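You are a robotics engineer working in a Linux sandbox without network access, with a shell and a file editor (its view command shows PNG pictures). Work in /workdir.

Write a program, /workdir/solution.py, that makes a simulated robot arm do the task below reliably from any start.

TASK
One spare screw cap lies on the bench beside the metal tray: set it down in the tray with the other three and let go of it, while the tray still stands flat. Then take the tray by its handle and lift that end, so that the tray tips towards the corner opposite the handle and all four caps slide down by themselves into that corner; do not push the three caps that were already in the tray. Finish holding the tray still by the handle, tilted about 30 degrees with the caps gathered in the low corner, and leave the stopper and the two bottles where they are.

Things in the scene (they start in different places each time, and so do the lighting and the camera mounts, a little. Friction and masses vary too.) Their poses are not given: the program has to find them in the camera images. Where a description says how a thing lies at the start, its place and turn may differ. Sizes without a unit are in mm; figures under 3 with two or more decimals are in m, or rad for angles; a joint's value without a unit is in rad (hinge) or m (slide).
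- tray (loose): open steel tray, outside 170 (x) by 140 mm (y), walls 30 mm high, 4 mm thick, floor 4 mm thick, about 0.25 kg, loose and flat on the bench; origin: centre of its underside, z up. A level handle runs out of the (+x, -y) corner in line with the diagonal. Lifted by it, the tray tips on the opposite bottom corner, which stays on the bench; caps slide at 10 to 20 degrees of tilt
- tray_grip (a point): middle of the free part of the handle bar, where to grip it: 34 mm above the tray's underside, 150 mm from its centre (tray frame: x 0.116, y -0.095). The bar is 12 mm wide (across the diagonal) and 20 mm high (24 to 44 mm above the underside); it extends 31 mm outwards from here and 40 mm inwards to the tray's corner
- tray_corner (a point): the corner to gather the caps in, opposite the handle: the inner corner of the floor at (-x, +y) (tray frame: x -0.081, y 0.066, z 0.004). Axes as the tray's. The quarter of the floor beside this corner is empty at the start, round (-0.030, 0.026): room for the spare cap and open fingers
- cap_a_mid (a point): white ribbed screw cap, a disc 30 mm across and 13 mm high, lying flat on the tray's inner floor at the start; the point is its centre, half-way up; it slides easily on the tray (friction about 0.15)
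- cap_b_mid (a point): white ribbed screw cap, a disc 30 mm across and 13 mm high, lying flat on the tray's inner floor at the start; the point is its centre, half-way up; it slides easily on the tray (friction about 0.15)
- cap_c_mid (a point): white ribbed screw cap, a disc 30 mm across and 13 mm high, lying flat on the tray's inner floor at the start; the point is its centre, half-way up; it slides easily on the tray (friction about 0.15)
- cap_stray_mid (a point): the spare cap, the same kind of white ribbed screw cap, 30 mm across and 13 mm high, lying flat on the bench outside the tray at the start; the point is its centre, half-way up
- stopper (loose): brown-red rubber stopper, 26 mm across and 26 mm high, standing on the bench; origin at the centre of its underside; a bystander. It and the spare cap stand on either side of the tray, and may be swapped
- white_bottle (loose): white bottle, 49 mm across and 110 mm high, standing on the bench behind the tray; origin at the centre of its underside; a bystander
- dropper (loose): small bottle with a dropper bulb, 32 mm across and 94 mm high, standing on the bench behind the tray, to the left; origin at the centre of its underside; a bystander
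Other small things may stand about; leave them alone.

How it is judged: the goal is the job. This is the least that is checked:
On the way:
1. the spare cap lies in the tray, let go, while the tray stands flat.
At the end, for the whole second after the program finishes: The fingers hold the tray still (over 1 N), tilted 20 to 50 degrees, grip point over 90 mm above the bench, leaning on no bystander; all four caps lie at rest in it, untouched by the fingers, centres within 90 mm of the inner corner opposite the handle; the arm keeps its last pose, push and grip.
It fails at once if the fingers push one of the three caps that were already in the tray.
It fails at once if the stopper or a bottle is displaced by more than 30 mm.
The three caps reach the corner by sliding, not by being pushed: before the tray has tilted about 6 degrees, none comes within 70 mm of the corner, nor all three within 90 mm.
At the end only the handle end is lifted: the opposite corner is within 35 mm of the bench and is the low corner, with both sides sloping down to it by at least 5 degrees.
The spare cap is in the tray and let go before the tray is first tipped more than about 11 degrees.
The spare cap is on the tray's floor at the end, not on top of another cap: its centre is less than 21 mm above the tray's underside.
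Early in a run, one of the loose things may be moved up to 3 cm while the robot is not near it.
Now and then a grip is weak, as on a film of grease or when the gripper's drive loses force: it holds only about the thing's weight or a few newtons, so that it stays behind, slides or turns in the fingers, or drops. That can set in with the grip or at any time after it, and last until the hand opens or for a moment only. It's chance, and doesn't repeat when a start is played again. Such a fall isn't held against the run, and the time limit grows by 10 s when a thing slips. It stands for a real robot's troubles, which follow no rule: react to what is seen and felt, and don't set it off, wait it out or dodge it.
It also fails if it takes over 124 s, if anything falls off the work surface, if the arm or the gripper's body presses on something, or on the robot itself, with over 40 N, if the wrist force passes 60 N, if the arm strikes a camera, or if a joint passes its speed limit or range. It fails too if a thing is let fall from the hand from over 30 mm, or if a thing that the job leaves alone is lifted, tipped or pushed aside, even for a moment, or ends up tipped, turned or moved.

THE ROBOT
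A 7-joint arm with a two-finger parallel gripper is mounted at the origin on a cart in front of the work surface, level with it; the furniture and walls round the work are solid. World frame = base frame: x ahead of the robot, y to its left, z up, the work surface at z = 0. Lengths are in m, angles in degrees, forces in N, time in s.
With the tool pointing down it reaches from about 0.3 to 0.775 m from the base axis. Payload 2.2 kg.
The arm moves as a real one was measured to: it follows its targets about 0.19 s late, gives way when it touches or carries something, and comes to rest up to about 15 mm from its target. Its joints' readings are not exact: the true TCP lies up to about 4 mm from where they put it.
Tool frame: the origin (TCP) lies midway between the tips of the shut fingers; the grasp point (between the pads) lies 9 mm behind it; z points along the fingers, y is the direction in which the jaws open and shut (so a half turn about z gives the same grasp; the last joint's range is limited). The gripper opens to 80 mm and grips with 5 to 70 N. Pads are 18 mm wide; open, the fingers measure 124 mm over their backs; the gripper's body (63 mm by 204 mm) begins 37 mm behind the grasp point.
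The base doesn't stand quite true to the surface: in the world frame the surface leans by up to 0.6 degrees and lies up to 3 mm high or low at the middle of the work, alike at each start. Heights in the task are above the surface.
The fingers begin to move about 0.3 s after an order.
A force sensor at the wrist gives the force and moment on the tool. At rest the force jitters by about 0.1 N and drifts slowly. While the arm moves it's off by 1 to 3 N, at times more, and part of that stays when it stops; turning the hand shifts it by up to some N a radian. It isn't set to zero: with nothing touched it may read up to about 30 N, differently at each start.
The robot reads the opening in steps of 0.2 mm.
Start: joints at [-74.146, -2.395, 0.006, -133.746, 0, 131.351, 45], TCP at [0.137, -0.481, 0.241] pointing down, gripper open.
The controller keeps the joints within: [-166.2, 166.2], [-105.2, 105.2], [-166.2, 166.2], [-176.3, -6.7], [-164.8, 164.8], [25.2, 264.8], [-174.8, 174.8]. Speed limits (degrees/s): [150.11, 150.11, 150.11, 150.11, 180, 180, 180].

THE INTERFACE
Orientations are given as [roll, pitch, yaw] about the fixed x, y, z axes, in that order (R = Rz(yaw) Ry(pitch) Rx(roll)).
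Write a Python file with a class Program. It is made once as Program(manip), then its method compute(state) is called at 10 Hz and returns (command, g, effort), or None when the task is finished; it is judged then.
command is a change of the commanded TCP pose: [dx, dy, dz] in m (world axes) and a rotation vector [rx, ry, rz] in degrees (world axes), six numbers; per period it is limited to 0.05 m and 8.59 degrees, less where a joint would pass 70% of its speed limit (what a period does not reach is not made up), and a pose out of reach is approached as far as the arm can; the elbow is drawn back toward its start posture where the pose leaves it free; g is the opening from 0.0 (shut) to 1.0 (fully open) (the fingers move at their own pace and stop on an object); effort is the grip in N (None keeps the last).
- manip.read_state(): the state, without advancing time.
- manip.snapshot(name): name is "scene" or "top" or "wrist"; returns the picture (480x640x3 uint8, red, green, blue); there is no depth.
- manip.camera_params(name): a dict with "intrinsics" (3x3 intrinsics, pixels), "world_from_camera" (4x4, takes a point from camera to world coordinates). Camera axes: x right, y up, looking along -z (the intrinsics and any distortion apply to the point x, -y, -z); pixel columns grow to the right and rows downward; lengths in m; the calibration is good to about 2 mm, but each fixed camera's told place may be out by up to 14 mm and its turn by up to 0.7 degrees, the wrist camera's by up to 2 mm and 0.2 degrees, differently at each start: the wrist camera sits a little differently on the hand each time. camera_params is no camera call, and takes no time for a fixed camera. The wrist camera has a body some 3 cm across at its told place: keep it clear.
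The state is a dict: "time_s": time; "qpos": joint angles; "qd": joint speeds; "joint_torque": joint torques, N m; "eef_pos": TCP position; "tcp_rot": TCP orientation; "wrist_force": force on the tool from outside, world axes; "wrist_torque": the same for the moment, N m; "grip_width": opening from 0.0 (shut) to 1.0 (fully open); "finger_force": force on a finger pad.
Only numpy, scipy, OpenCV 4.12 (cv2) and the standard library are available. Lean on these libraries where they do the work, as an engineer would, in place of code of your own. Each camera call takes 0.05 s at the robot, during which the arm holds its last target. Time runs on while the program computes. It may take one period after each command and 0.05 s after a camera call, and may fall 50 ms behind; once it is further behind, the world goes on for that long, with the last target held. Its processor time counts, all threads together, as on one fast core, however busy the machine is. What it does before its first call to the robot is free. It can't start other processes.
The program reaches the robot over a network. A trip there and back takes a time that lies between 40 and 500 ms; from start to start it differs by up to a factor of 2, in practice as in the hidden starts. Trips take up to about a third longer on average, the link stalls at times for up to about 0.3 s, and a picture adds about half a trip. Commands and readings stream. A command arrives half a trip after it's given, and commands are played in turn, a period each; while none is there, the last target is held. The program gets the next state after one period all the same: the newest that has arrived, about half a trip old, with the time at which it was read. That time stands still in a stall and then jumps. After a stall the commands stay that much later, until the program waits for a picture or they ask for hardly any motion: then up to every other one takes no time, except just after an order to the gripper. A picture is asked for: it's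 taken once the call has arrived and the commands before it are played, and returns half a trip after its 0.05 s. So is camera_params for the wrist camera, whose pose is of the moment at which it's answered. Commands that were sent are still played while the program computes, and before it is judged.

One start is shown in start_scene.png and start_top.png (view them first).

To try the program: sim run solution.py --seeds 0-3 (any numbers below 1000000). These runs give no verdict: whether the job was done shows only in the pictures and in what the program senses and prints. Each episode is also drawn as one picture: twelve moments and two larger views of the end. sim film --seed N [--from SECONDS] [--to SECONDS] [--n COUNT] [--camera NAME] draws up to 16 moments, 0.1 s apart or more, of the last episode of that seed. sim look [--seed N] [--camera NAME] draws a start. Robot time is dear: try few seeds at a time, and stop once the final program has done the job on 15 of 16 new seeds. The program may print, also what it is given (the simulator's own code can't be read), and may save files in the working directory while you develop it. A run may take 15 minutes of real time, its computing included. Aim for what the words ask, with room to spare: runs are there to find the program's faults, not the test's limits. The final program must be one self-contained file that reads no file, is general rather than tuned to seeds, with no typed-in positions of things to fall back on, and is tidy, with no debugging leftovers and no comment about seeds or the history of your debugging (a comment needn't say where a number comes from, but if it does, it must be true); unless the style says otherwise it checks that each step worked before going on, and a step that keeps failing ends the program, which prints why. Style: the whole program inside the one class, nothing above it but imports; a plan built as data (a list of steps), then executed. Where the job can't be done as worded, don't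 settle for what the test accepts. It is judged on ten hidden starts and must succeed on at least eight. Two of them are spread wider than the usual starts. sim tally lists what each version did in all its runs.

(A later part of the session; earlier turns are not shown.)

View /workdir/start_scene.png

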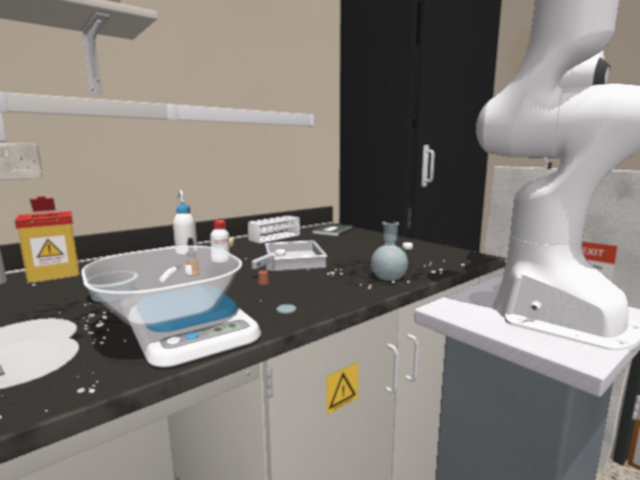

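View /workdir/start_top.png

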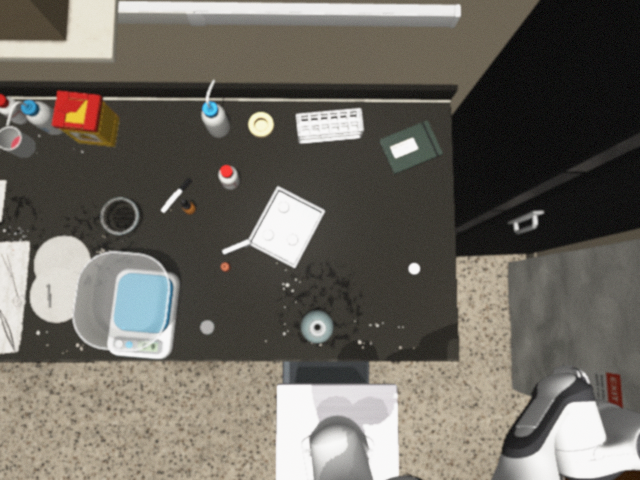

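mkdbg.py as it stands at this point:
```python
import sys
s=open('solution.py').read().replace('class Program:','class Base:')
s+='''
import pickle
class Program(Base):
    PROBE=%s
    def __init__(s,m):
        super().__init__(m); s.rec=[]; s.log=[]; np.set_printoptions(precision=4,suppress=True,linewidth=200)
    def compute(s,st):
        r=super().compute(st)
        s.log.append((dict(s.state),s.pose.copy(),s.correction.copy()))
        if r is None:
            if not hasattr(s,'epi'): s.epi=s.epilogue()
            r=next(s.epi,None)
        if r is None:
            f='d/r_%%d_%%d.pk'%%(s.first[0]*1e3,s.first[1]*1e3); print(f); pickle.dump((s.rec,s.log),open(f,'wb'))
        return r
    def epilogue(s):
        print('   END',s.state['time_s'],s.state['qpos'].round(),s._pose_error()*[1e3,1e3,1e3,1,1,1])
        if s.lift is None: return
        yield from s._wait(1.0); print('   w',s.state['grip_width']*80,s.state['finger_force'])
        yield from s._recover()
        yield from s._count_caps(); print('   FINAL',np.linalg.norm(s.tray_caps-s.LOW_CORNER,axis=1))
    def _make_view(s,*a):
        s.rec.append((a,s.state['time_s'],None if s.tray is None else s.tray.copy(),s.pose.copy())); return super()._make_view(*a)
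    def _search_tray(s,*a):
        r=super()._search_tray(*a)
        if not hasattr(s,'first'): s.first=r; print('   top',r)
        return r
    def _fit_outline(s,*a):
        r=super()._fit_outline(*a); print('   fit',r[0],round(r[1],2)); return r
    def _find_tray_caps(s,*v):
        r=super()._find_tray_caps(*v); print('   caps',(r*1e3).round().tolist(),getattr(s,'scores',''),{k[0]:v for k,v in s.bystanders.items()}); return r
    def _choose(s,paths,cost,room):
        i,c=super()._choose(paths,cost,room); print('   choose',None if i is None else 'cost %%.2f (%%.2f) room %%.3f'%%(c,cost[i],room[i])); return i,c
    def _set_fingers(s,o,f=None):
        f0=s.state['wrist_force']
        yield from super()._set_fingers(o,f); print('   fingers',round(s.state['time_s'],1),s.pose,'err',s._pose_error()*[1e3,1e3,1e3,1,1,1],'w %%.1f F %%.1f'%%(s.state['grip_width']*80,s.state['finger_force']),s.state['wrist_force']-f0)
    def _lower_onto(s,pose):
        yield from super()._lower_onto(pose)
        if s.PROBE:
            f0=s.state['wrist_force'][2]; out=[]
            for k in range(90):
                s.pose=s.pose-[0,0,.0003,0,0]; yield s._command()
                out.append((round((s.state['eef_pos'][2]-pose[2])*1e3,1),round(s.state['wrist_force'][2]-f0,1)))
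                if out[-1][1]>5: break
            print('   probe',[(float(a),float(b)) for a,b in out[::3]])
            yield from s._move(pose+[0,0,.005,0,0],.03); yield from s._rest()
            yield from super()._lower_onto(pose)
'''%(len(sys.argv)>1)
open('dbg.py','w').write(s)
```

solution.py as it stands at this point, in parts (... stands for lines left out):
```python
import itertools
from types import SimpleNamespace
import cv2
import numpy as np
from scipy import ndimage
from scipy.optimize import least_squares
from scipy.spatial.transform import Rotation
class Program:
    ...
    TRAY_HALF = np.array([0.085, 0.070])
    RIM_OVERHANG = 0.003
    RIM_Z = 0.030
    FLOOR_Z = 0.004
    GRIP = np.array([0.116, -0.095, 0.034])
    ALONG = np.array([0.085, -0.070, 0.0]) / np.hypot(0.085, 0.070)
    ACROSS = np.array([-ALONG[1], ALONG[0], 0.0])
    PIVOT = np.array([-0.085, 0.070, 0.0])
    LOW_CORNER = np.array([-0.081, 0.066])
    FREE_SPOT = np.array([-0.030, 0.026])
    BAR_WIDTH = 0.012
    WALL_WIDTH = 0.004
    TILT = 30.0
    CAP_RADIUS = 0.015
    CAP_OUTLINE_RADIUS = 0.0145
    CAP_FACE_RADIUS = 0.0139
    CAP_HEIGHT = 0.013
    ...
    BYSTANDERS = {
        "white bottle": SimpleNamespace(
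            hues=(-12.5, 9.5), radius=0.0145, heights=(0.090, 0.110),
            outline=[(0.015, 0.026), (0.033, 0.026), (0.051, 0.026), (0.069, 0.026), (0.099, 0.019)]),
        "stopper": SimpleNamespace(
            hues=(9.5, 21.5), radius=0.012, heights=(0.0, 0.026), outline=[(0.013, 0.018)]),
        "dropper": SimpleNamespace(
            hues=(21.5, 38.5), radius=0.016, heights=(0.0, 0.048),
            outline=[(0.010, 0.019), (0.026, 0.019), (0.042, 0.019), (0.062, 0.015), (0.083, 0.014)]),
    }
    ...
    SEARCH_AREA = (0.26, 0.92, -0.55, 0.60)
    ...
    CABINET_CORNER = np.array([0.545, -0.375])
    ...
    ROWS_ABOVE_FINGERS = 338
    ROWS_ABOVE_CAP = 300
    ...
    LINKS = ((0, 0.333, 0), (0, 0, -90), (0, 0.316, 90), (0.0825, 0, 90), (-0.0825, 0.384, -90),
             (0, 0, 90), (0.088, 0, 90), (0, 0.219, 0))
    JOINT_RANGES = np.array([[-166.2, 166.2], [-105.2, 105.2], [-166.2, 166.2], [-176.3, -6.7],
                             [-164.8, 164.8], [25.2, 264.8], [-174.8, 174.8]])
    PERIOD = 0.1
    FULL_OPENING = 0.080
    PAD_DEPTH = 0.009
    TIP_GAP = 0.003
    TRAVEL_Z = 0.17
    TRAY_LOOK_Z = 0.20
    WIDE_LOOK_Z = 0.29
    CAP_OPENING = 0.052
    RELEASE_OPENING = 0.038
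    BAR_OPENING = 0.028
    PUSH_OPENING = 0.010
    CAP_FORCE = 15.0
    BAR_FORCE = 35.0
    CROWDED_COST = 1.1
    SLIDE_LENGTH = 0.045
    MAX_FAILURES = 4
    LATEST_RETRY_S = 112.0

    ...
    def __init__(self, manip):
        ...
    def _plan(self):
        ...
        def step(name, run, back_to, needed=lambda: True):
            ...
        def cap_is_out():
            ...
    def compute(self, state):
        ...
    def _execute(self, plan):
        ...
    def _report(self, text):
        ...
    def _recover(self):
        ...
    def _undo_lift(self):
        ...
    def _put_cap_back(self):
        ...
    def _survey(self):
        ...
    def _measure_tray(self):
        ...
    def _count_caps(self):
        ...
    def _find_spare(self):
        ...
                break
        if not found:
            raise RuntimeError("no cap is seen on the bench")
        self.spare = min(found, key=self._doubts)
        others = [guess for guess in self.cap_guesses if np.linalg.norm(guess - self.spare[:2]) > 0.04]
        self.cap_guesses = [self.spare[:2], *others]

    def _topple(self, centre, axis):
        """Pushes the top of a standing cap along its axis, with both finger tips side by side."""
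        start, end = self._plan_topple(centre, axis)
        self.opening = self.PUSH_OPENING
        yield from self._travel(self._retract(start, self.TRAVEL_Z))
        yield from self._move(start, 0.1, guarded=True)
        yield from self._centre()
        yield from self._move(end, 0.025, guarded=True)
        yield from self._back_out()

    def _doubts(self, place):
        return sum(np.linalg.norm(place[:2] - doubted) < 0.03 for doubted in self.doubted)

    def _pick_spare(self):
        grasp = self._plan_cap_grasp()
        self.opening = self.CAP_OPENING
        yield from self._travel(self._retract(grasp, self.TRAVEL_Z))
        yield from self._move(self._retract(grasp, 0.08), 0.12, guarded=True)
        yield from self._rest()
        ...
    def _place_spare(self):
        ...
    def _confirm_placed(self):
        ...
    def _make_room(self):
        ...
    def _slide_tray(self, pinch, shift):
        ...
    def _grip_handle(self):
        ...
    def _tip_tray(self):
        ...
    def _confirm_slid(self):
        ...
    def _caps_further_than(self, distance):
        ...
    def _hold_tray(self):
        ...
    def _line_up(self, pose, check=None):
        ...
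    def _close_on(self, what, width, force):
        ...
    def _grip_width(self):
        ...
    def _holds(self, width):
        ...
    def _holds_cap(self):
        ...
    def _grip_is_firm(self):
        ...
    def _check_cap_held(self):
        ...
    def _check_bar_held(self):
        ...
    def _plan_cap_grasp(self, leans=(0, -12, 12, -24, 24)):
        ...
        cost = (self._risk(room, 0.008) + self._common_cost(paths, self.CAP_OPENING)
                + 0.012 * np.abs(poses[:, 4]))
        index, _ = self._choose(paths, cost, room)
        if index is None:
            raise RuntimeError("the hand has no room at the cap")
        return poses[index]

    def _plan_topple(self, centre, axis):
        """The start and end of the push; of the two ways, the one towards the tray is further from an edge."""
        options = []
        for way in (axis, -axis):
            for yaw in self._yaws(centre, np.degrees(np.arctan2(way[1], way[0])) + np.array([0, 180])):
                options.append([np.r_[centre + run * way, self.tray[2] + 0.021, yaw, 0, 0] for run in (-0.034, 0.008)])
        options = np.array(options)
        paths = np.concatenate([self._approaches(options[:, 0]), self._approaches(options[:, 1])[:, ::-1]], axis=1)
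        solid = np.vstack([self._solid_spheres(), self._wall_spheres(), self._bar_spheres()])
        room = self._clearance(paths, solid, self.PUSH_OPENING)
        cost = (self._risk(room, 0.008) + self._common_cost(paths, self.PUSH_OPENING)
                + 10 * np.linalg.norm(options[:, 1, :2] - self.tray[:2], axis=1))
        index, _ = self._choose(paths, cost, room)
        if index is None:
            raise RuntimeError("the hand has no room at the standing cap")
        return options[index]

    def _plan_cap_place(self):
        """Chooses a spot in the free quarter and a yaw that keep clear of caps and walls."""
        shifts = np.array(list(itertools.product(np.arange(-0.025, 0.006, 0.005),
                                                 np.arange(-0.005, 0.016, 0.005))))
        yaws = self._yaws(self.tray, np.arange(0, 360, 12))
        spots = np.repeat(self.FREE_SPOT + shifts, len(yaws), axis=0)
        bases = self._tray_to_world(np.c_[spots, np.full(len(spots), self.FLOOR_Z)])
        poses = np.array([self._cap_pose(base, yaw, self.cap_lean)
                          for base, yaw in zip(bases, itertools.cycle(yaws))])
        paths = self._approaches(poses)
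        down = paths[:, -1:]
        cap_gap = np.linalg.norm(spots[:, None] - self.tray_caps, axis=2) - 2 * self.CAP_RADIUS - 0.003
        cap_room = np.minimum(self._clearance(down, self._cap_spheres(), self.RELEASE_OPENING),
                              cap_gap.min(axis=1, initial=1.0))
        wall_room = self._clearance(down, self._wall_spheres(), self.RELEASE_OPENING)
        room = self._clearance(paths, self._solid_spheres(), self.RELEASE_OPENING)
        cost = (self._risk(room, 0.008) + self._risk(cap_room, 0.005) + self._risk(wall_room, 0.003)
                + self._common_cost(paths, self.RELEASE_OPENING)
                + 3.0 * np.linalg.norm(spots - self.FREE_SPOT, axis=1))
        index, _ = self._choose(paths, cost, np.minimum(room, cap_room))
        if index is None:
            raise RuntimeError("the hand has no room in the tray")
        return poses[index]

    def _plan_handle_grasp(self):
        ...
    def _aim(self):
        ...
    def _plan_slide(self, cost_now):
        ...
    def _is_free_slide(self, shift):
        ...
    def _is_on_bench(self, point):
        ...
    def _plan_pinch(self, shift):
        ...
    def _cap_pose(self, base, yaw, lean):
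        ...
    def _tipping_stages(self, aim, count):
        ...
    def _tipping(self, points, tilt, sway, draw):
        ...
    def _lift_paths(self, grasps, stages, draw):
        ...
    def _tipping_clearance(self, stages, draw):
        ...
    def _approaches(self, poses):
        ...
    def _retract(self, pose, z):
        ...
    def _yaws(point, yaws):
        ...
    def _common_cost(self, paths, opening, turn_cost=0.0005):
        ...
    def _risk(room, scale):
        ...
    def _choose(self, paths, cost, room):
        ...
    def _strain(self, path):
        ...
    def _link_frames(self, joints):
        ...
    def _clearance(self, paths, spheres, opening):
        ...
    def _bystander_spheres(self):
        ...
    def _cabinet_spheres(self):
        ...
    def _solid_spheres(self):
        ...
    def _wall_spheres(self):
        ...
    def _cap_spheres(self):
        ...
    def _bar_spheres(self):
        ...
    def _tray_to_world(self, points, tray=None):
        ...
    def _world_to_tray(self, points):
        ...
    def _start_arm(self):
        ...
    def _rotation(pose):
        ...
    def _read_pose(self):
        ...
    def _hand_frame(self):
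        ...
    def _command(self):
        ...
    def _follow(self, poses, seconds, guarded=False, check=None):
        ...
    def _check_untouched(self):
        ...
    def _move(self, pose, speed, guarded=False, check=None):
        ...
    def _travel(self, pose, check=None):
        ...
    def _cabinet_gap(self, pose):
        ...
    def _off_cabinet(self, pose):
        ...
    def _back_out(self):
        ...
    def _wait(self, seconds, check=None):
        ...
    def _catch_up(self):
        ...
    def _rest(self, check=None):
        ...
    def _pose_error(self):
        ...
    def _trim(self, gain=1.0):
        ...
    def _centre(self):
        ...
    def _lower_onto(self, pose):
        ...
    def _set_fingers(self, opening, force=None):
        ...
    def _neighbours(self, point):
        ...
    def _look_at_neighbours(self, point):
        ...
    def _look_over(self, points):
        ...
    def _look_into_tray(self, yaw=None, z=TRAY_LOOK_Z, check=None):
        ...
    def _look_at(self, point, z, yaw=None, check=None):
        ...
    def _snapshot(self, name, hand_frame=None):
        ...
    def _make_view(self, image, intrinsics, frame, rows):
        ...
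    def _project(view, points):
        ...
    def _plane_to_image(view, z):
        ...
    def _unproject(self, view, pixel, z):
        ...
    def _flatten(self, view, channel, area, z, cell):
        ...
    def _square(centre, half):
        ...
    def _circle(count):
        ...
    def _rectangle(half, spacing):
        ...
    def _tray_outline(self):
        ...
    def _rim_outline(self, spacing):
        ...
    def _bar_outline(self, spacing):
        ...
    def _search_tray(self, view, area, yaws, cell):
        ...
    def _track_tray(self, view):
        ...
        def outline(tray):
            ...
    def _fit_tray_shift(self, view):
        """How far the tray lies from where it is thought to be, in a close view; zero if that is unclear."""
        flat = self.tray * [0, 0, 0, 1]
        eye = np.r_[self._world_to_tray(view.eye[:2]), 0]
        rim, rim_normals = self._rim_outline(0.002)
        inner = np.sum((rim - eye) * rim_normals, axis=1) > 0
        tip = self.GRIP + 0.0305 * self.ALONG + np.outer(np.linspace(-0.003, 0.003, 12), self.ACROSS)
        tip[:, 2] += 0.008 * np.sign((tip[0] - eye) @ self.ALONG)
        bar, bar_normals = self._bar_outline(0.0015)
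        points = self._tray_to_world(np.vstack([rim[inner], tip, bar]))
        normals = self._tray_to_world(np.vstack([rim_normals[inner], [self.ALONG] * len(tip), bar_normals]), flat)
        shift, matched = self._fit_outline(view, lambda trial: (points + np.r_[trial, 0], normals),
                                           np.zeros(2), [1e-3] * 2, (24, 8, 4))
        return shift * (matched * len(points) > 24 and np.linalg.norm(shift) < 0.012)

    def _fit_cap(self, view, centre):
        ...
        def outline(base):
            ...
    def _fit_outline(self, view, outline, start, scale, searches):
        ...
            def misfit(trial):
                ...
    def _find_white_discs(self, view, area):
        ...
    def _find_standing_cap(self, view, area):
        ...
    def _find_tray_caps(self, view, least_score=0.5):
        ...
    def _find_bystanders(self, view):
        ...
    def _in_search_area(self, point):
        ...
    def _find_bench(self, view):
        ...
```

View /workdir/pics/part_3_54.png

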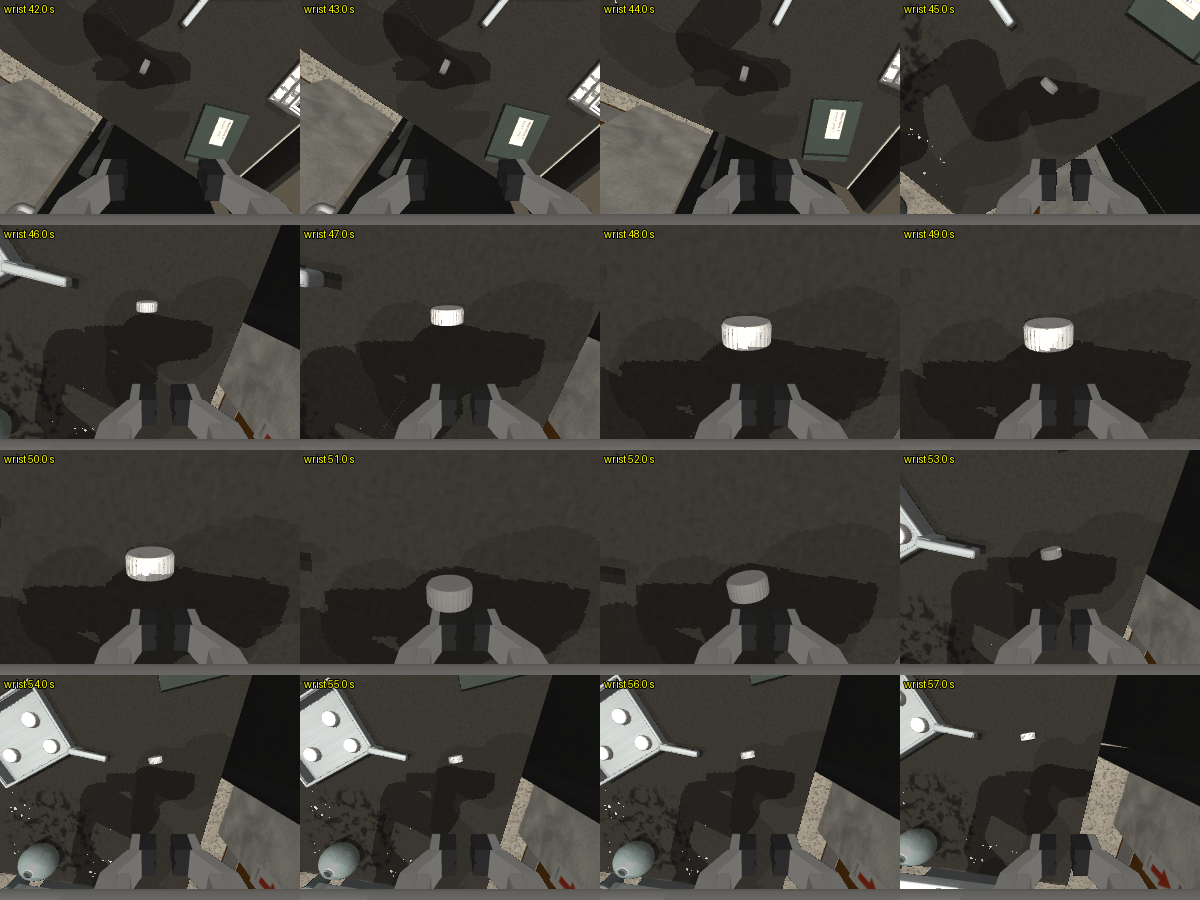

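```bash
cd /workdir && python3 - <<'E'
s=open('solution.py').read()
a=s.index('    def _topple('); b=s.index('    def _doubts(')
s=s[:a]+'''    def _topple(self, centre, axis):
        """Grips a standing cap across its rim, leans it past its balance, and lets it settle flat."""
        grasp, leaned = self._plan_topple(centre, axis)
        self.opening = self.CAP_OPENING
        yield from self._travel(self._retract(grasp, self.TRAVEL_Z))
        yield from self._move(self._retract(grasp, grasp[2] + 0.025), 0.12, guarded=True)
        yield from self._centre()
        yield from self._lower_onto(grasp)
        yield from self._close_on("the standing cap", 2 * self.CAP_RADIUS, self.CAP_FORCE)
        yield from self._move(leaned, 0.02, guarded=True)
        yield from self._set_fingers(self.CAP_OPENING)
        yield from self._back_out()

'''+s[b:]
a=s.index('    def _plan_topple('); b=s.index('    def _plan_cap_place(')
s=s[:a]+'''    def _plan_topple(self, centre, axis):
        """The grasp on a standing cap, and the pose, leaned 48 degrees further, in which to let it go."""
        base = np.r_[centre, self.tray[2] + 0.006]
        yaws = self._yaws(centre, np.degrees(np.arctan2(axis[1], axis[0])) + np.array([0, 180]))
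        options = np.array([[self._cap_pose(base, yaw, lean), self._cap_pose(base + [0, 0, 0.003], yaw, -lean)]
                            for yaw in yaws for lean in (-24, 24)])
        paths = np.concatenate([self._approaches(options[:, 0]), self._approaches(options[:, 1])[:, ::-1]], axis=1)
        solid = np.vstack([self._solid_spheres(), self._wall_spheres(), self._bar_spheres()])
        room = self._clearance(paths, solid, self.CAP_OPENING)
        index, _ = self._choose(paths, self._risk(room, 0.008) + self._common_cost(paths, self.CAP_OPENING), room)
        if index is None:
            raise RuntimeError("the hand has no room at the standing cap")
        return options[index]

'''+s[b:]
s=s.replace("    PUSH_OPENING = 0.010\n","")
open('solution.py','w').write(s)
E
cat > mkinj.sh <<'E'
python3 mkdbg.py
for f in inj1.py inj2.py; do sed -n '/^class Program(Dbg)/,$p' $f > tail.tmp; sed 's/^class Program(Base)/class Dbg(Base)/' dbg.py > $f; cat tail.tmp >> $f; done
E
cp inj1.py inj1.bak; cp inj2.py inj2.bak; sed -n '/^class Program(/,$p' inj2.py | tail -30; sh mkinj.sh; sim run inj1.py --seeds 54 2>&1 | grep -v "^   fit" | cut -c1-220
```

```text
class Program(Dbg):
    n=0;m=0
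    def _command(s):
        c,g,f=super()._command()
        if True and s.spare_handled and s.opening==0 and s.lift is None and s.pose[2]>.175 and s.n<16:
            s.n+=1
            if s.n>10: g=.45
        if s.lift is not None and s.pose[2]>0.09 and s.m<6:
            s.m+=1
            if False: g=.28
            else: f=5
        return c,g,f
seed 54: stopped at 124.01 s: out of time (124.01 s, 1.59 s of it while the program computed)
  peaks (forces smoothed over 0.04 s; joint_speed as a share of its limit): {'wrist_N': 6.7, 'joint_speed': 0.49}
  printed:
       top [  0.6     0.094   0.    308.   ]
    [  1.1 s] survey the bench: done
       fit [  0.5924   0.094    0.0003 307.8222] 0.88
       caps [[-45.0, -17.0], [42.0, -40.0], [35.0, 22.0]]  {'d': array([0.553 , 0.2433]), 's': array([0.5738, 0.3783]), 'w': array([0.6766, 0.3096])}
    [  9.9 s] measure the tray: done
       fit [ 0.5534 -0.2833  0.0055] 1.0
    [ 14.2 s] find the spare cap: done
       choose cost 0.12 (0.12) room 0.039
       fit [ 0.5527 -0.2783 -0.0025] 1.0
       fingers 27.1 [  0.5527  -0.2783   0.0005 100.       0.       0.    ] err [ 1.0148  0.0615 -0.7815  0.0929 -0.19   -0.2071] w 29.2 F 15.0 [0.0726 0.3403 0.0174]
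    [ 30.0 s] pick up the spare cap: done
       choose cost 1.05 (1.05) room 0.013
    [ 31.9 s] set the cap in the tray: failed, the cap is not between the fingers
       fingers 33.6 [ 0.5905  0.01    0.1937 68.4288  0.      0.    ] err [-12.2792   1.8051   7.7551   0.0865   1.421   -1.1495] w 44.8 F 0.0 [ 0.0383  1.1806 -0.3552]
       fit [  0.5887   0.0974   0.0007 308.1548] 0.8
       caps [[34.0, 22.0], [-46.0, -16.0], [42.0, -39.0]]  {'d': array([0.5531, 0.2504]), 's': array([0.5673, 0.3804]), 'w': array([0.6688, 0.3142])}
       fit [  0.5889   0.0971   0.0009 308.1871] 0.89
       caps [[34.0, 22.0], [40.0, -39.0], [-46.0, -17.0]]  {'d': array([0.5531, 0.2504]), 's': array([0.5673, 0.3804]), 'w': array([0.6688, 0.3142])}
    [ 39.2 s] see if the cap fell in: done
    [ 42.6 s] the cap stands on its rim: laying it flat
       choose cost 7.12 (4.29) room 0.001
       fingers 51.3 [  0.5724  -0.1898   0.0136  19.9831 -24.       0.    ] err [-2.2169  2.2834  0.8074  0.4088  0.2673 -1.356 ] w 29.2 F 15.0 [-0.0978  0.0106  0.1772]
       fingers 54.1 [ 0.5686 -0.1912  0.0166 19.9831 24.      0.    ] err [-3.5872  0.0684  2.3374 -0.0361  1.9768 -0.9513] w 52.0 F 0.0 [-0.834   1.3061 -0.344 ]
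       fit [ 0.5843 -0.1893  0.0046] 1.0
    [ 58.8 s] find the spare cap: done
       choose cost 0.03 (0.03) room 0.045
       fit [ 0.5844 -0.1844  0.    ] 1.0
       fingers 68.5 [ 0.5844 -0.1844  0.003  50.      0.      0.    ] err [ 0.01    0.3835 -0.6401  0.2405 -0.0558 -0.5735] w 29.2 F 15.0 [-0.0106 -0.0477 -0.1097]
    [ 71.4 s] pick up the spare cap: done
       choose cost 1.04 (1.04) room 0.012
       fit [  0.5891   0.0969   0.0007 308.0984] 0.68
       caps [[34.0, 22.0], [-46.0, -16.0], [42.0, -39.0]]  {'d': array([0.5531, 0.2504]), 's': array([0.5673, 0.3804]), 'w': array([0.6688, 0.3142])}
       choose cost 1.09 (1.09) room 0.012
       fit [-0.0032  0.002 ] 0.13
       fingers 87.8 [ 0.5917  0.1416  0.0077 60.      0.      0.    ] err [-0.3891 -0.0434  0.907   0.2852  0.1643  0.3615] w 38.0 F 0.7 [ 0.2798  0.321  -1.9023]
    [ 89.4 s] set the cap in the tray: done
       fit [  0.5891   0.0986   0.0009 308.1383] 0.79
       caps [[-29.0, 29.0], [34.0, 22.0], [-46.0, -16.0], [41.0, -40.0]]  {'d': array([0.5531, 0.2504]), 's': array([0.5673, 0.3804]), 'w': array([0.6688, 0.3142])}
    [ 91.9 s] check that the cap is in: done
       choose cost 0.00 (0.00) room 0.029
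    [ 91.9 s] see to room at the handle: done
       fit [-0.0042  0.0025] 0.34
       fingers 104.5 [ 0.5818 -0.0488  0.0259 88.6659  0.      0.    ] err [-0.3511 -0.0564  0.3845 -0.0143  0.2624  0.011 ] w 11.7 F 35.0 [-0.4481 -0.2238  0.1403]
    [104.7 s] grip the handle: done
    [111.8 s] tip the tray: done
       caps []  {'d': array([0.5531, 0.2504]), 's': array([0.5673, 0.3804]), 'w': array([0.6688, 0.3142])}
    [112.6 s] check that the caps slid: done
    [114.6 s] hold the tray still: done
       END 114.5917 [  22.   24.  -16. -115.  -32.  128.  -14.] [-2.6153 -0.0589  3.0871 -0.3254 -0.1622 -0.1809]
       w 11.657142857142857 34.99919950962067
       fingers 122.0 [ 0.5818 -0.0488  0.0259 88.6659  0.     -0.    ] err [ 4.3599  2.2973 -7.0463  2.1204 -1.0998  0.3829] w 28.0 F 0.0 [-0.0294  0.5012  1.801 ]
seed 54 drawn, picture: /workdir/pics/film_31_54.png
1 run
```

```bash
cd /workdir && sed -e 's/if True and s.spare_handled/if False and s.spare_handled/' -e 's/if False: g=.28/if True: g=.28/' inj2.py > inj3.py && (sim run inj3.py --seeds 14 2>&1 | grep -v "^       fit" | cut -c1-200); sim run dbg.py --seeds 28,50 2>&1 | cut -c1-200
```

```text
seed 14: ran (97.37 s, 1.35 s of it while the program computed)
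  peaks (forces smoothed over 0.04 s; joint_speed as a share of its limit): {'wrist_N': 1.98, 'joint_speed': 0.45}
  printed:
       top [  0.484  -0.074   0.    120.   ]
    [  1.1 s] survey the bench: done
       caps [[52.0, -38.0], [-25.0, -32.0], [49.0, 35.0]]  {'s': array([ 0.4164, -0.2381]), 'd': array([0.6201, 0.2418]), 'w': array([0.7027, 0.2636])}
    [  6.0 s] measure the tray: done
    [ 10.1 s] find the spare cap: done
       choose cost 0.07 (0.07) room 0.048
       fingers 20.0 [  0.588    0.3624   0.0069 -40.       0.       0.    ] err [ 0.1224  0.0581 -0.5113 -0.0553 -0.0757  0.0115] w 29.2 F 15.0 [0.0409 0.1301 0.0856]
    [ 22.8 s] pick up the spare cap: done
       choose cost 0.20 (0.20) room 0.020
       caps [[53.0, -39.0], [49.0, 34.0], [-24.0, -33.0]]  {'s': array([ 0.4192, -0.2547]), 'd': array([0.6366, 0.2227]), 'w': array([0.711 , 0.2429])}
       choose cost 0.16 (0.16) room 0.020
       fingers 37.5 [ 0.4762 -0.1232  0.0076 36.      0.      0.    ] err [ 0.2786 -0.2611 -0.6549 -0.3811  0.119  -0.2082] w 38.0 F 0.0 [ 0.0804 -0.0356  0.2503]
    [ 39.1 s] set the cap in the tray: done
       caps [[53.0, -39.0], [-27.0, 29.0], [49.0, 34.0], [-24.0, -33.0]]  {'s': array([ 0.4192, -0.2547]), 'd': array([0.6366, 0.2227]), 'w': array([0.711 , 0.2429])}
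    [ 41.5 s] check that the cap is in: done
       choose cost 0.00 (0.00) room 0.029
    [ 41.5 s] see to room at the handle: done
       fingers 53.1 [  0.5075   0.0636   0.0256 -96.9402   0.       0.    ] err [-0.1327  0.2952 -0.8606  0.1774  0.0455 -0.0497] w 11.7 F 35.0 [ 0.2508 -0.3636 -0.6078]
    [ 53.4 s] grip the handle: done
    [ 56.5 s] tip the tray: failed, the handle is not between the fingers
       fingers 59.8 [  0.5084   0.0326   0.1255 -96.9402  24.2504  -2.1088] err [-5.8566  1.308   8.5769  1.5558  0.8482  0.7017] w 28.0 F 0.0 [ 0.1118 -0.0083  0.2248]
       caps [[-64.0, 50.0], [-66.0, 16.0], [-22.0, 51.0], [-37.0, 26.0]]  {'s': array([ 0.4192, -0.2547]), 'd': array([0.6366, 0.2227]), 'w': array([0.711 , 0.2429])}
    [ 64.0 s] measure the tray again: done
       choose cost 0.00 (0.00) room 0.029
    [ 64.0 s] see to room at the handle: done
       fingers 73.6 [  0.5138   0.0569   0.0259 -96.8485   0.       0.    ] err [-0.1398  0.2856 -0.7843  0.355   0.0691  0.1028] w 11.7 F 35.0 [ 0.1358 -0.0437 -0.1903]
    [ 73.9 s] grip the handle: done
    [ 81.0 s] tip the tray: done
       caps []  {'s': array([ 0.4192, -0.2547]), 'd': array([0.6366, 0.2227]), 'w': array([0.711 , 0.2429])}
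    [ 81.9 s] check that the caps slid: done
    [ 83.9 s] hold the tray still: done
       END 83.9333 [ -20.   12.   13. -133.   43.  135.  101.] [-1.8365  0.8997  3.1875  0.0566 -0.0955  0.0146]
       w 11.657142857142857 35.00140428543091
       fingers 91.4 [  0.5138   0.0569   0.0259 -96.8485   0.      -0.    ] err [ 5.9791 -2.1491 -7.312  -1.3957 -0.3205 -0.5921] w 28.0 F 0.0 [-0.1019  0.0179  1.4179]
       caps [[-66.0, 52.0], [-66.0, 15.0], [-21.0, 52.0], [-37.0, 25.0]]  {'s': array([ 0.4192, -0.2547]), 'd': array([0.6366, 0.2227]), 'w': array([0.711 , 0.2429])}
       FINAL [0.0201 0.0528 0.0615 0.0598]
    d/r_484_-74.pk
seed 14 drawn, picture: /workdir/pics/film_32_14.png
1 run
seed 28: ran (109.53 s, 2.04 s of it while the program computed)
  peaks (forces smoothed over 0.04 s; joint_speed as a share of its limit): {'wrist_N': 2.43, 'joint_speed': 0.54}
  printed:
       top [  0.604   0.146   0.    148.   ]
    [  1.1 s] survey the bench: done
       fit [  0.6109   0.1224   0.0022 147.2082] 1.0
       caps [[-20.0, -8.0], [40.0, -40.0], [34.0, 29.0]]  {'s': array([ 0.4318, -0.2016]), 'd': array([0.5518, 0.479 ]), 'w': array([0.6176, 0.3158])}
    [  7.4 s] measure the tray: done
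       fit [0.5148 0.3205 0.0043] 1.0
       fit [ 0.3945  0.4595 -0.0979] 0.44
    [ 10.7 s] find the spare cap: done
       choose cost 0.41 (0.41) room 0.024
       fit [0.5078 0.3284 0.0032] 0.94
       fingers 20.4 [  0.5083   0.3275   0.008  -60.     -12.       0.    ] err [ 0.1735 -0.1189 -0.7979  0.1252  0.3783  0.767 ] w 29.2 F 15.0 [-0.1574 -0.1439 -0.4471]
    [ 23.1 s] pick up the spare cap: done
       choose cost 0.82 (0.82) room 0.012
       fit [  0.6073   0.1281   0.0017 147.3968] 0.75
       caps [[35.0, 28.0], [-19.0, -9.0], [41.0, -42.0]]  {'s': array([ 0.4387, -0.2253]), 'd': array([0.5702, 0.4571]), 'w': array([0.6302, 0.2894])}
       choose cost 0.75 (0.75) room 0.012
       fit [-0.0032  0.0023] 0.27
       fingers 37.9 [  0.6105   0.0849   0.0106  60.     -12.       0.    ] err [ 0.4389 -2.1755 -1.477  -0.339   0.0371 -0.1698] w 38.0 F 0.0 [ 0.1621  0.1997 -0.2019]
    [ 39.5 s] set the cap in the tray: done
       fit [  0.6075   0.128    0.0018 147.3646] 0.99
       caps [[-30.0, 38.0], [34.0, 27.0], [41.0, -42.0], [-19.0, -9.0]]  {'s': array([ 0.4387, -0.2253]), 'd': array([0.5702, 0.4571]), 'w': array([0.6302, 0.2894])}
    [ 42.0 s] check that the cap is in: done
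       choose cost 2.84 (2.84) room 0.007
       choose cost 1.78 (1.78) room 0.015
       choose cost 4.56 (4.56) room 0.010
       choose cost 1.21 (1.21) room 0.009
       choose cost 0.63 (0.63) room 0.016
       choose cost 0.51 (0.51) room 0.007
    [ 45.1 s] the handle is crowded: sliding the tray aside
       fit [-0.0006 -0.0005] 0.16
       fingers 56.4 [  0.6832   0.1605   0.0178 147.3646   0.       0.    ] err [ 0.227   0.0143 -0.7948 -0.0749 -0.0395 -0.0268] w 3.9 F 6.6 [-0.5508 -0.0568  0.4853]
    [ 56.6 s] the grip on the tray's wall is weak: gripping again
       fingers 58.1 [  0.6832   0.1605   0.0178 147.3646   0.       0.    ] err [ 0.2096  0.0376 -0.7696 -0.0702 -0.0418 -0.0003] w 28.0 F 0.0 [ 0.3851  0.018  -0.5556]
       fingers 59.5 [  0.6832   0.1605   0.0178 147.3646   0.       0.    ] err [ 0.2293  0.0126 -0.7451 -0.0727 -0.046  -0.0258] w 3.9 F 15.0 [ 0.1573 -0.1004 -0.1075]
       fingers 66.7 [  0.6832   0.1155   0.0178 147.3646   0.       0.    ] err [ 0.4753  0.9863 -0.7294  0.0442  0.0773 -0.0691] w 28.0 F 0.0 [ 0.2992 -0.2645  1.1774]
       fit [  0.604    0.081    0.0017 147.2066] 0.88
       caps [[-30.0, 38.0], [-20.0, -8.0], [40.0, -40.0], [35.0, 30.0]]  {'s': array([ 0.4387, -0.2253]), 'd': array([0.5668, 0.4584]), 'w': array([0.6248, 0.291 ])}
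       choose cost 0.62 (0.62) room 0.016
    [ 70.8 s] see to room at the handle: done
       fit [0.0014 0.0031] 0.46
       fingers 85.5 [  0.5609   0.2217   0.0348 -72.2659  40.       0.    ] err [-0.4738  0.2797 -0.2084  0.1078  0.0355 -0.0838] w 11.7 F 35.0 [-0.0167 -0.306   0.1118]
    [ 85.7 s] grip the handle: done
    [ 93.2 s] tip the tray: done
       caps []  {'s': array([ 0.4387, -0.2253]), 'd': array([0.5668, 0.4584]), 'w': array([0.6248, 0.291 ])}
    [ 94.0 s] check that the caps slid: done
    [ 96.0 s] hold the tray still: done
       END 95.9583 [ -27.   45.   30. -100.   47.  104.   90.] [-4.6942 -0.2638  6.1158  0.0493  0.2642  0.4121]
       w 11.657142857142857 34.99983251094818
       fingers 103.2 [  0.5609   0.2217   0.0348 -72.2659  40.      -0.    ] err [-0.0315 -3.2153 -3.8304 -3.1187  0.3341  0.2602] w 28.0 F 0.0 [-0.2393 -0.3032  1.2873]
       fit [  0.6055   0.0825   0.0014 147.0771] 0.77
       caps [[-66.0, 51.0], [-36.0, 51.0], [-66.0, 21.0], [-66.0, -9.0]]  {'s': array([ 0.4387, -0.2253]), 'd': array([0.5668, 0.4584]), 'w': array([0.6248, 0.291 ])}
       FINAL [0.0211 0.0477 0.047  0.0765]
    d/r_604_146.pk
seed 50: ran (101.3 s, 1.35 s of it while the program computed)
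  peaks (forces smoothed over 0.04 s; joint_speed as a share of its limit): {'wrist_N': 4.3, 'joint_speed': 0.7}
  printed:
       top [ 0.492  0.154  0.    40.   ]
    [  1.0 s] survey the bench: done
       fit [ 0.5109  0.1601  0.0032 40.123 ] 0.99
       caps [[-50.0, -20.0], [44.0, -37.0], [14.0, 18.0]]  {'s': array([0.3731, 0.2442]), 'd': array([0.557 , 0.3277]), 'w': array([0.635 , 0.0833])}
    [  6.9 s] measure the tray: done
       fit [ 0.5422 -0.2399  0.0068] 1.0
    [ 10.8 s] find the spare cap: done
       choose cost 0.02 (0.02) room 0.058
       fit [ 0.5437 -0.2342 -0.0005] 1.0
       fingers 20.4 [  0.5437  -0.2342   0.0025 -50.       0.       0.    ] err [ 0.0137  0.2829 -0.6518  0.153  -0.0516 -0.6233] w 29.2 F 15.0 [-0.1386 -0.0965  0.1404]
    [ 23.2 s] pick up the spare cap: done
       choose cost 1.77 (1.77) room 0.008
       fit [ 0.5117  0.1607  0.0025 40.2438] 0.78
       caps [[45.0, -36.0], [-50.0, -19.0], [15.0, 19.0]]  {'s': array([0.3733, 0.2452]), 'd': array([0.557 , 0.3277]), 'w': array([0.6539, 0.0894])}
       choose cost 1.69 (1.69) room 0.008
       fit [0. 0.] 0.0
       fingers 38.7 [ 0.4714  0.1541  0.0095 84.      0.      0.    ] err [-0.1977  0.2116 -0.7562  0.3017  0.1126  0.0885] w 38.0 F 0.0 [-0.0982  0.2618  0.2038]
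    [ 40.3 s] set the cap in the tray: done
       fit [ 0.5115  0.1615  0.0028 40.1702] 0.91
       caps [[-35.0, 12.0], [45.0, -36.0], [-50.0, -20.0], [15.0, 19.0]]  {'s': array([0.373 , 0.2462]), 'd': array([0.557 , 0.3277]), 'w': array([0.6564, 0.0924])}
    [ 42.6 s] check that the cap is in: done
       choose None
       choose cost 0.69 (0.69) room 0.016
       choose cost 0.81 (0.81) room 0.003
    [ 42.6 s] the handle is crowded: sliding the tray aside
       fit [-0.0021  0.0021] 0.14
       fingers 52.7 [ 0.5413  0.1002  0.0188 40.1702  0.      0.    ] err [ 0.0826 -0.8922 -0.4651 -0.2365 -0.036   0.1875] w 3.9 F 15.0 [-0.3518  0.1035 -0.4762]
       fingers 57.9 [ 0.4963  0.1002  0.0188 40.1702  0.      0.    ] err [ 3.5909  1.3485  3.9756 -0.4282 -0.5495  0.3588] w 28.0 F 0.0 [-1.2499 -0.3711 -1.513 ]
       fit [ 0.4708  0.1591  0.0025 39.1464] 0.85
       caps [[-35.0, 11.0], [45.0, -36.0], [-50.0, -21.0], [16.0, 19.0]]  {'s': array([0.3728, 0.2468]), 'd': array([0.557 , 0.3277]), 'w': array([0.6564, 0.0924])}
       choose cost 0.78 (0.78) room 0.016
    [ 62.0 s] see to room at the handle: done
       fit [-0.0028  0.0024] 0.46
       fingers 74.1 [  0.6127   0.1611   0.0356 179.674   40.       0.    ] err [-0.1563 -0.134  -0.8828  0.081   0.0679 -0.1083] w 11.7 F 34.9 [-0.1409  0.0005  0.0417]
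    [ 74.3 s] grip the handle: done
    [ 81.8 s] tip the tray: done
       caps []  {'s': array([0.3728, 0.2468]), 'd': array([0.557 , 0.3277]), 'w': array([0.6564, 0.0924])}
    [ 82.6 s] check that the caps slid: done
    [ 84.4 s] hold the tray still: done
       END 84.4333 [  16.   16.    5. -138. -153.  132.   31.] [-0.3456  0.0994  3.1686  0.2679  0.0264 -0.1373]
       w 11.657142857142857 35.001094937324524
       fingers 91.9 [  0.6127   0.1611   0.0356 179.674   40.      -0.    ] err [ 6.873  -0.6558 -7.8823 -0.5473  0.9772 -0.8921] w 28.0 F 0.0 [-0.0909  0.4896  1.1246]
       fit [ 0.4624  0.1626  0.0027 39.5081] 0.78
       caps [[-36.0, 21.0]]  {'s': array([0.3728, 0.2468]), 'd': array([0.5541, 0.3348]), 'w': array([0.6564, 0.0924])}
       fit [ 0.4642  0.1608  0.0029 39.2607] 0.86
       caps [[-36.0, 21.0], [-65.0, 52.0], [-65.0, 22.0], [-36.0, 51.0]]  {'s': array([0.3728, 0.2468]), 'd': array([0.5541, 0.3348]), 'w': array([0.6564, 0.0924])}
       FINAL [0.0635 0.0213 0.0472 0.0478]
    d/r_492_153.pk
seed 28 drawn, picture: /workdir/pics/film_34_28.png
seed 50 drawn, picture: /workdir/pics/film_34_50.png
2 run
```

```bash
cd /workdir && cat show.py; cat pe.py; python3 - <<'E'
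import pickle
rec,log=pickle.load(open('d/r_492_153.pk','rb'))
for i,r in enumerate(rec): print(i,round(r[1],1),r[3].round(3))
E
python3 show.py "3:7" d/r_492_153.pk
```

View /workdir/m.png

```text
import cv2,numpy as np,pickle,sys
c=[]
for f in sys.argv[2:]:
    rec,log=pickle.load(open(f,'rb'))
    for r in eval('rec['+sys.argv[1]+']'):
        im=r[0][0][...,::-1].copy(); cv2.putText(im,'%.1f'%r[1],(5,20),0,.7,(0,255,0),2); c.append(im)
while len(c)%3:c.append(c[0]*0)
cv2.imwrite('m.png',np.vstack([np.hstack(c[i:i+3]) for i in range(0,len(c),3)]))
import numpy as np,pickle,re,cv2,glob
from solution import Program
from scipy.spatial.transform import Rotation as Rot
np.set_printoptions(precision=1,suppress=True,linewidth=200)
ims=[]
for f in glob.glob('d/r_*.pk'):
    rec,log=pickle.load(open(f,'rb'))
    held=[k for k,r in enumerate(rec) if r[0][3]==300 and r[3][2]>.19]
    if not held: continue
    k=held[0];P=Program(None);P.tray=rec[k][2];v=P._make_view(*rec[k][0]);P._track_tray(v);c0=P._find_tray_caps(v);T=P.tray
    rel=[l for l in log if l[0]['time_s']>rec[k][1] and l[0]['grip_width']>.42]
    if not rel or rel[0][1][2]>.02: continue
    rel=rel[0];k2=[j for j,r in enumerate(rec) if r[1]>rel[0]['time_s']][0]
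    Rh=Rot.from_euler('xyz',rel[0]['tcp_rot'],degrees=True)
    plan=P._world_to_tray(rel[0]['eef_pos'][:2]-.005*Rh.apply([0,0,1])[:2])
    v2=P._make_view(*rec[k2][0]);P._track_tray(v2);c=P._find_tray_caps(v2);got=c[np.linalg.norm(c-plan,axis=1).argmin()];e=got-plan
    w=Rot.from_euler('z',T[3],degrees=True).apply([*e,0]);az=np.arctan2(T[1],T[0])
    print(f,'rad/tan',Rot.from_euler('z',-az).apply(w)[:2]*1e3,'hand',Rh.inv().apply(w)[:2]*1e3,'yaw',rel[1][3].round(),rel[1][4],'pick yaw',rec[k-1][3][3].round(), 'moved',max(np.linalg.norm(c-q,axis=1).min() for q in c0).round(4),'gap',(np.sort(np.linalg.norm(c-got,axis=1))[1]*1e3-30).round())
    im=rec[k][0][0][280:480,250:450,::-1].copy();cv2.putText(im,str(Rh.inv().apply(w)[:2]*1e3),(0,195),0,.6,(0,255,0),2);ims.append(im)
while len(ims)%6: ims.append(ims[0]*0)
cv2.imwrite('m.png',np.vstack([np.hstack(ims[i:i+6]) for i in range(0,len(ims),6)]))
0 1.0 [  0.136  -0.48    0.24  -74.141   0.138   0.   ]
1 6.9 [  0.486   0.173   0.29  -72.619   0.      0.   ]
2 10.8 [  0.519  -0.223   0.29  -72.619   0.      0.   ]
3 14.4 [  0.542  -0.24    0.08  -50.      0.      0.   ]
4 28.0 [ 0.509  0.14   0.2   84.     0.     0.   ]
5 31.7 [4.71e-01 1.54e-01 7.00e-02 8.40e+01 0.00e+00 0.00e+00]
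6 42.6 [ 0.51   0.141  0.2   84.     0.     0.   ]
7 46.9 [ 0.543  0.098  0.079 40.17   0.     0.   ]
8 62.0 [ 0.449  0.151  0.2   40.17   0.     0.   ]
9 68.1 [5.65000e-01 1.59000e-01 9.60000e-02 1.79674e+02 4.00000e+01 0.00000e+00]
10 82.6 [ 5.62000e-01  1.61000e-01  1.59000e-01  1.79674e+02  7.15000e+01
 -0.00000e+00]
11 83.3 [ 5.62000e-01  1.61000e-01  1.59000e-01  1.79674e+02  7.15000e+01
 -0.00000e+00]
12 84.4 [ 5.62000e-01  1.61000e-01  1.59000e-01  1.79674e+02  7.15000e+01
 -0.00000e+00]
13 96.4 [4.88000e-01 1.61000e-01 2.00000e-01 1.79674e+02 0.00000e+00 0.00000e+00]
14 99.7 [  0.472   0.145   0.2   119.674   0.      0.   ]
```

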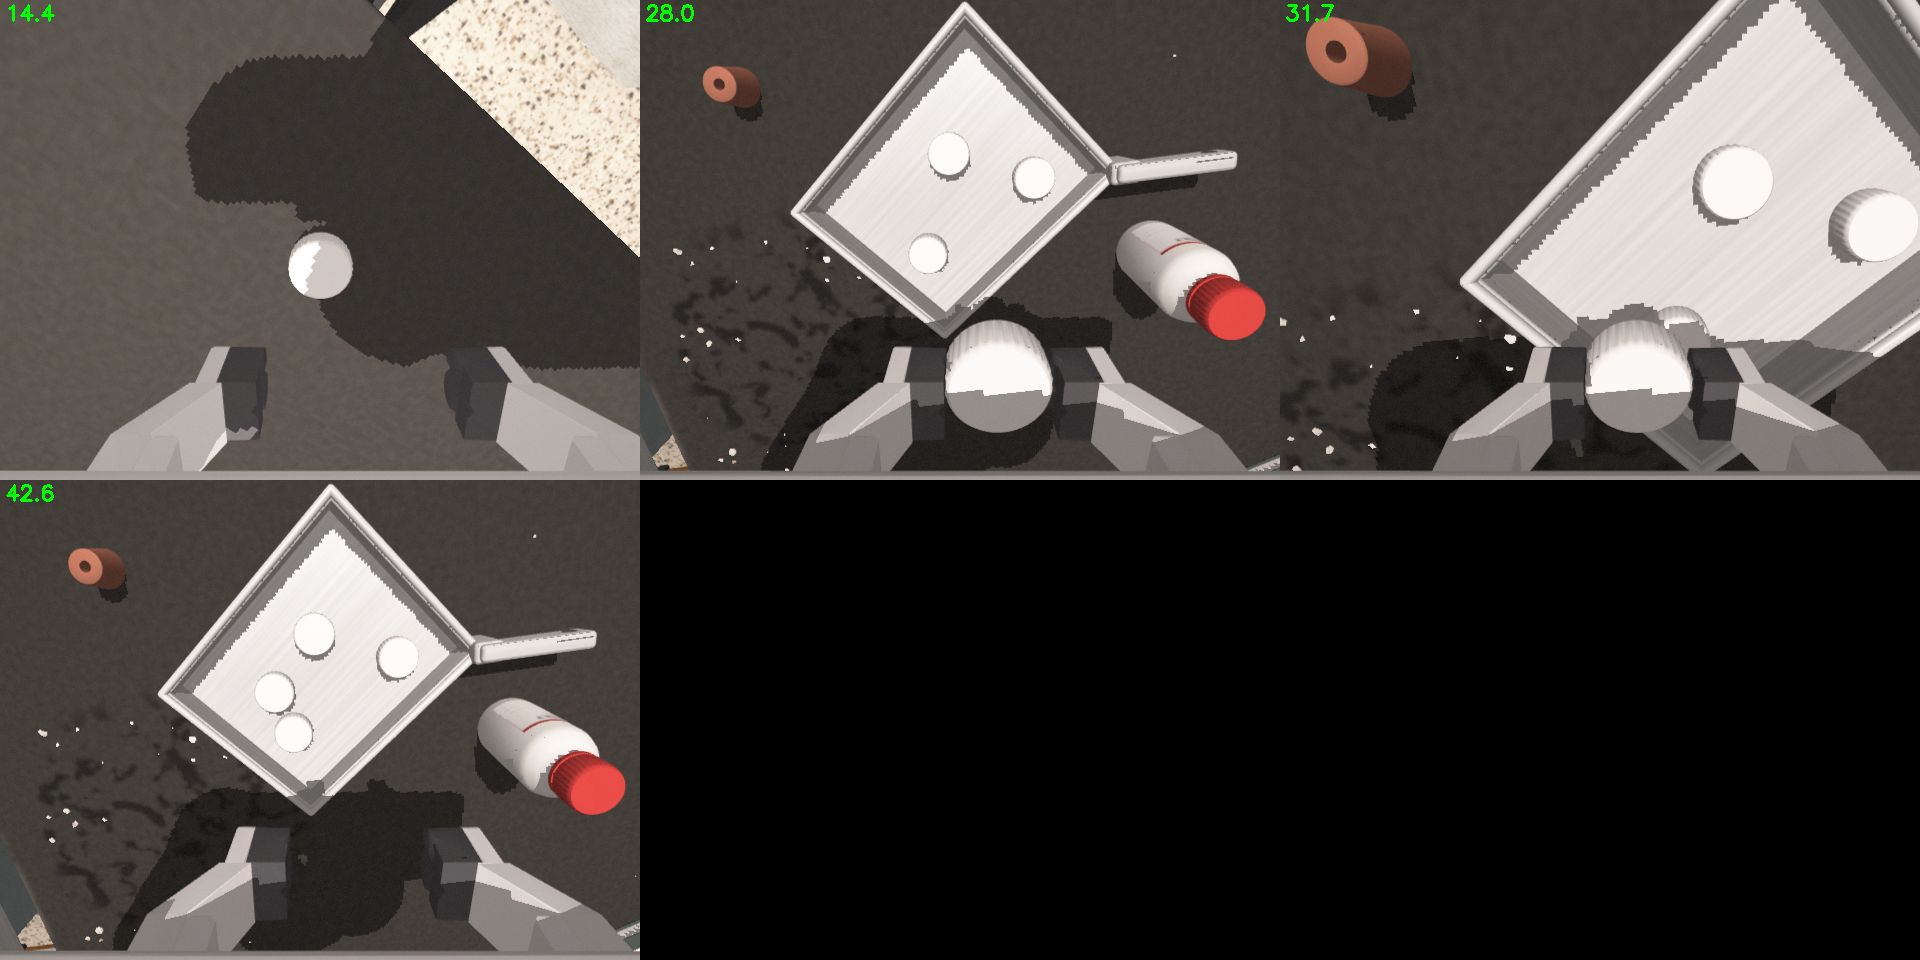

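```bash
cd /workdir && ls -t d/r_*.pk | head -5; cat > lu.py <<'E'
import numpy as np,pickle,glob,os,sys
from solution import Program
from scipy.spatial.transform import Rotation as Rot
np.set_printoptions(precision=1,suppress=True,linewidth=200)
for f in sorted(glob.glob('d/r_*.pk'),key=os.path.getmtime)[-int(sys.argv[1]):]:
    rec,log=pickle.load(open(f,'rb'))
    ks=[k for k,r in enumerate(rec) if r[0][3]==300 and r[3][2]<.1]
    if not ks: continue
    k=ks[-1];P=Program(None);P.tray=rec[k-1][2].copy();v=P._make_view(*rec[k-1][0]);P._track_tray(v);c0=P._find_tray_caps(v)
    v=P._make_view(*rec[k][0]); c1=P._find_tray_caps(v)
    sh=P._fit_tray_shift(v); sht=P._world_to_tray(P.tray[:2]+sh)
    print(f,'eye',P._world_to_tray(v.eye[:2])*1e3,v.eye[2].round(3),'rim shift',sht*1e3,'caps',[((c-c0[np.linalg.norm(c0-c,axis=1).argmin()])*1e3) for c in c1])
    rel=[l for l in log if l[0]['time_s']>rec[k][1] and l[0]['grip_width']>.42][0]
    Rh=Rot.from_euler('xyz',rel[0]['tcp_rot'],degrees=True)
    plan=P._world_to_tray(rel[0]['eef_pos'][:2]-.005*Rh.apply([0,0,1])[:2])
    v2=P._make_view(*rec[k+1][0]);P._track_tray(v2);c=P._find_tray_caps(v2);got=c[np.linalg.norm(c-plan,axis=1).argmin()]
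    print('    needed shift',(plan-got)*1e3,'gap',(np.sort(np.linalg.norm(c-got,axis=1))[1]*1e3-30).round(), 'hand x in tray',P._world_to_tray(P.tray[:2]+Rh.apply([1,0,0])[:2]))
E
python3 lu.py 4; sed -i 's/inner = np.sum((rim - eye) \* rim_normals, axis=1) > 0$/inner = np.sum((rim - eye) * rim_normals, axis=1) > -0.012/' solution.py; python3 lu.py 4
```

```text
d/r_604_146.pk
d/r_492_153.pk
d/r_484_-74.pk
d/r_600_93.pk
d/r_484_-74.pk eye [ -6.5 -36.4] 0.164 rim shift [ 3.5 -0.1] caps [array([ 3.6, -1.4]), array([ 3.2, -2. ]), array([ 2.8, -2.7])]
    needed shift [ 5.9 -2.7] gap 31.0 hand x in tray [ 0.1 -1. ]
d/r_492_153.pk eye [-0.8 78.3] 0.168 rim shift [0. 0.] caps [array([1.7, 5.5]), array([2.2, 5. ])]
    needed shift [0.1 8.9] gap 5.0 hand x in tray [0.7 0.7]
d/r_604_146.pk eye [-17.6   3.2] 0.18 rim shift [ 4.  -0.2] caps [array([ 4.1, -0.9]), array([ 3.5, -1.3]), array([ 2.7, -0.1])]
    needed shift [ 5.8 -3.4] gap 18.0 hand x in tray [ 0. -1.]
d/r_484_-74.pk eye [ -6.5 -36.4] 0.164 rim shift [ 3.5 -0.1] caps [array([ 3.6, -1.4]), array([ 3.2, -2. ]), array([ 2.8, -2.7])]
    needed shift [ 5.9 -2.7] gap 31.0 hand x in tray [ 0.1 -1. ]
d/r_492_153.pk eye [-0.8 78.3] 0.168 rim shift [0. 0.] caps [array([1.7, 5.5]), array([2.2, 5. ])]
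    needed shift [0.1 8.9] gap 5.0 hand x in tray [0.7 0.7]
d/r_604_146.pk eye [-17.6   3.2] 0.18 rim shift [ 4.  -0.2] caps [array([ 4.1, -0.9]), array([ 3.5, -1.3]), array([ 2.7, -0.1])]
    needed shift [ 5.8 -3.4] gap 18.0 hand x in tray [ 0. -1.]
```

```bash
cd /workdir && grep -n "inner = " solution.py; python3 - <<'E'
import numpy as np,pickle,cv2
from solution import Program
rec,log=pickle.load(open('d/r_492_153.pk','rb'))
P=Program(None);P.tray=rec[5][2].copy();v=P._make_view(*rec[5][0])
o=P._fit_outline
def f(view,outline,*a):
    r=o(view,outline,*a);print(r,len(outline(r[0])[0]))
    im=view.image[...,::-1].copy()
    for p in P._project(view,outline(np.zeros(2))[0]): cv2.circle(im,tuple(p.astype(int)),1,(0,0,255),-1)
    for p in P._project(view,outline(r[0])[0]): cv2.circle(im,tuple(p.astype(int)),1,(0,255,0),-1)
    cv2.imwrite('m.png',np.hstack([im,cv2.cvtColor(cv2.normalize(view.silhouette,None,0,255,cv2.NORM_MINMAX).astype(np.uint8),cv2.COLOR_GRAY2BGR)]));return r
P._fit_outline=f;print(P._fit_tray_shift(v))
E
```

View /workdir/m.png

```text
1081:        inner = np.sum((rim - eye) * rim_normals, axis=1) > -0.012
(array([0.09050744, 0.08156428]), 0.0) 386
[0. 0.]
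```

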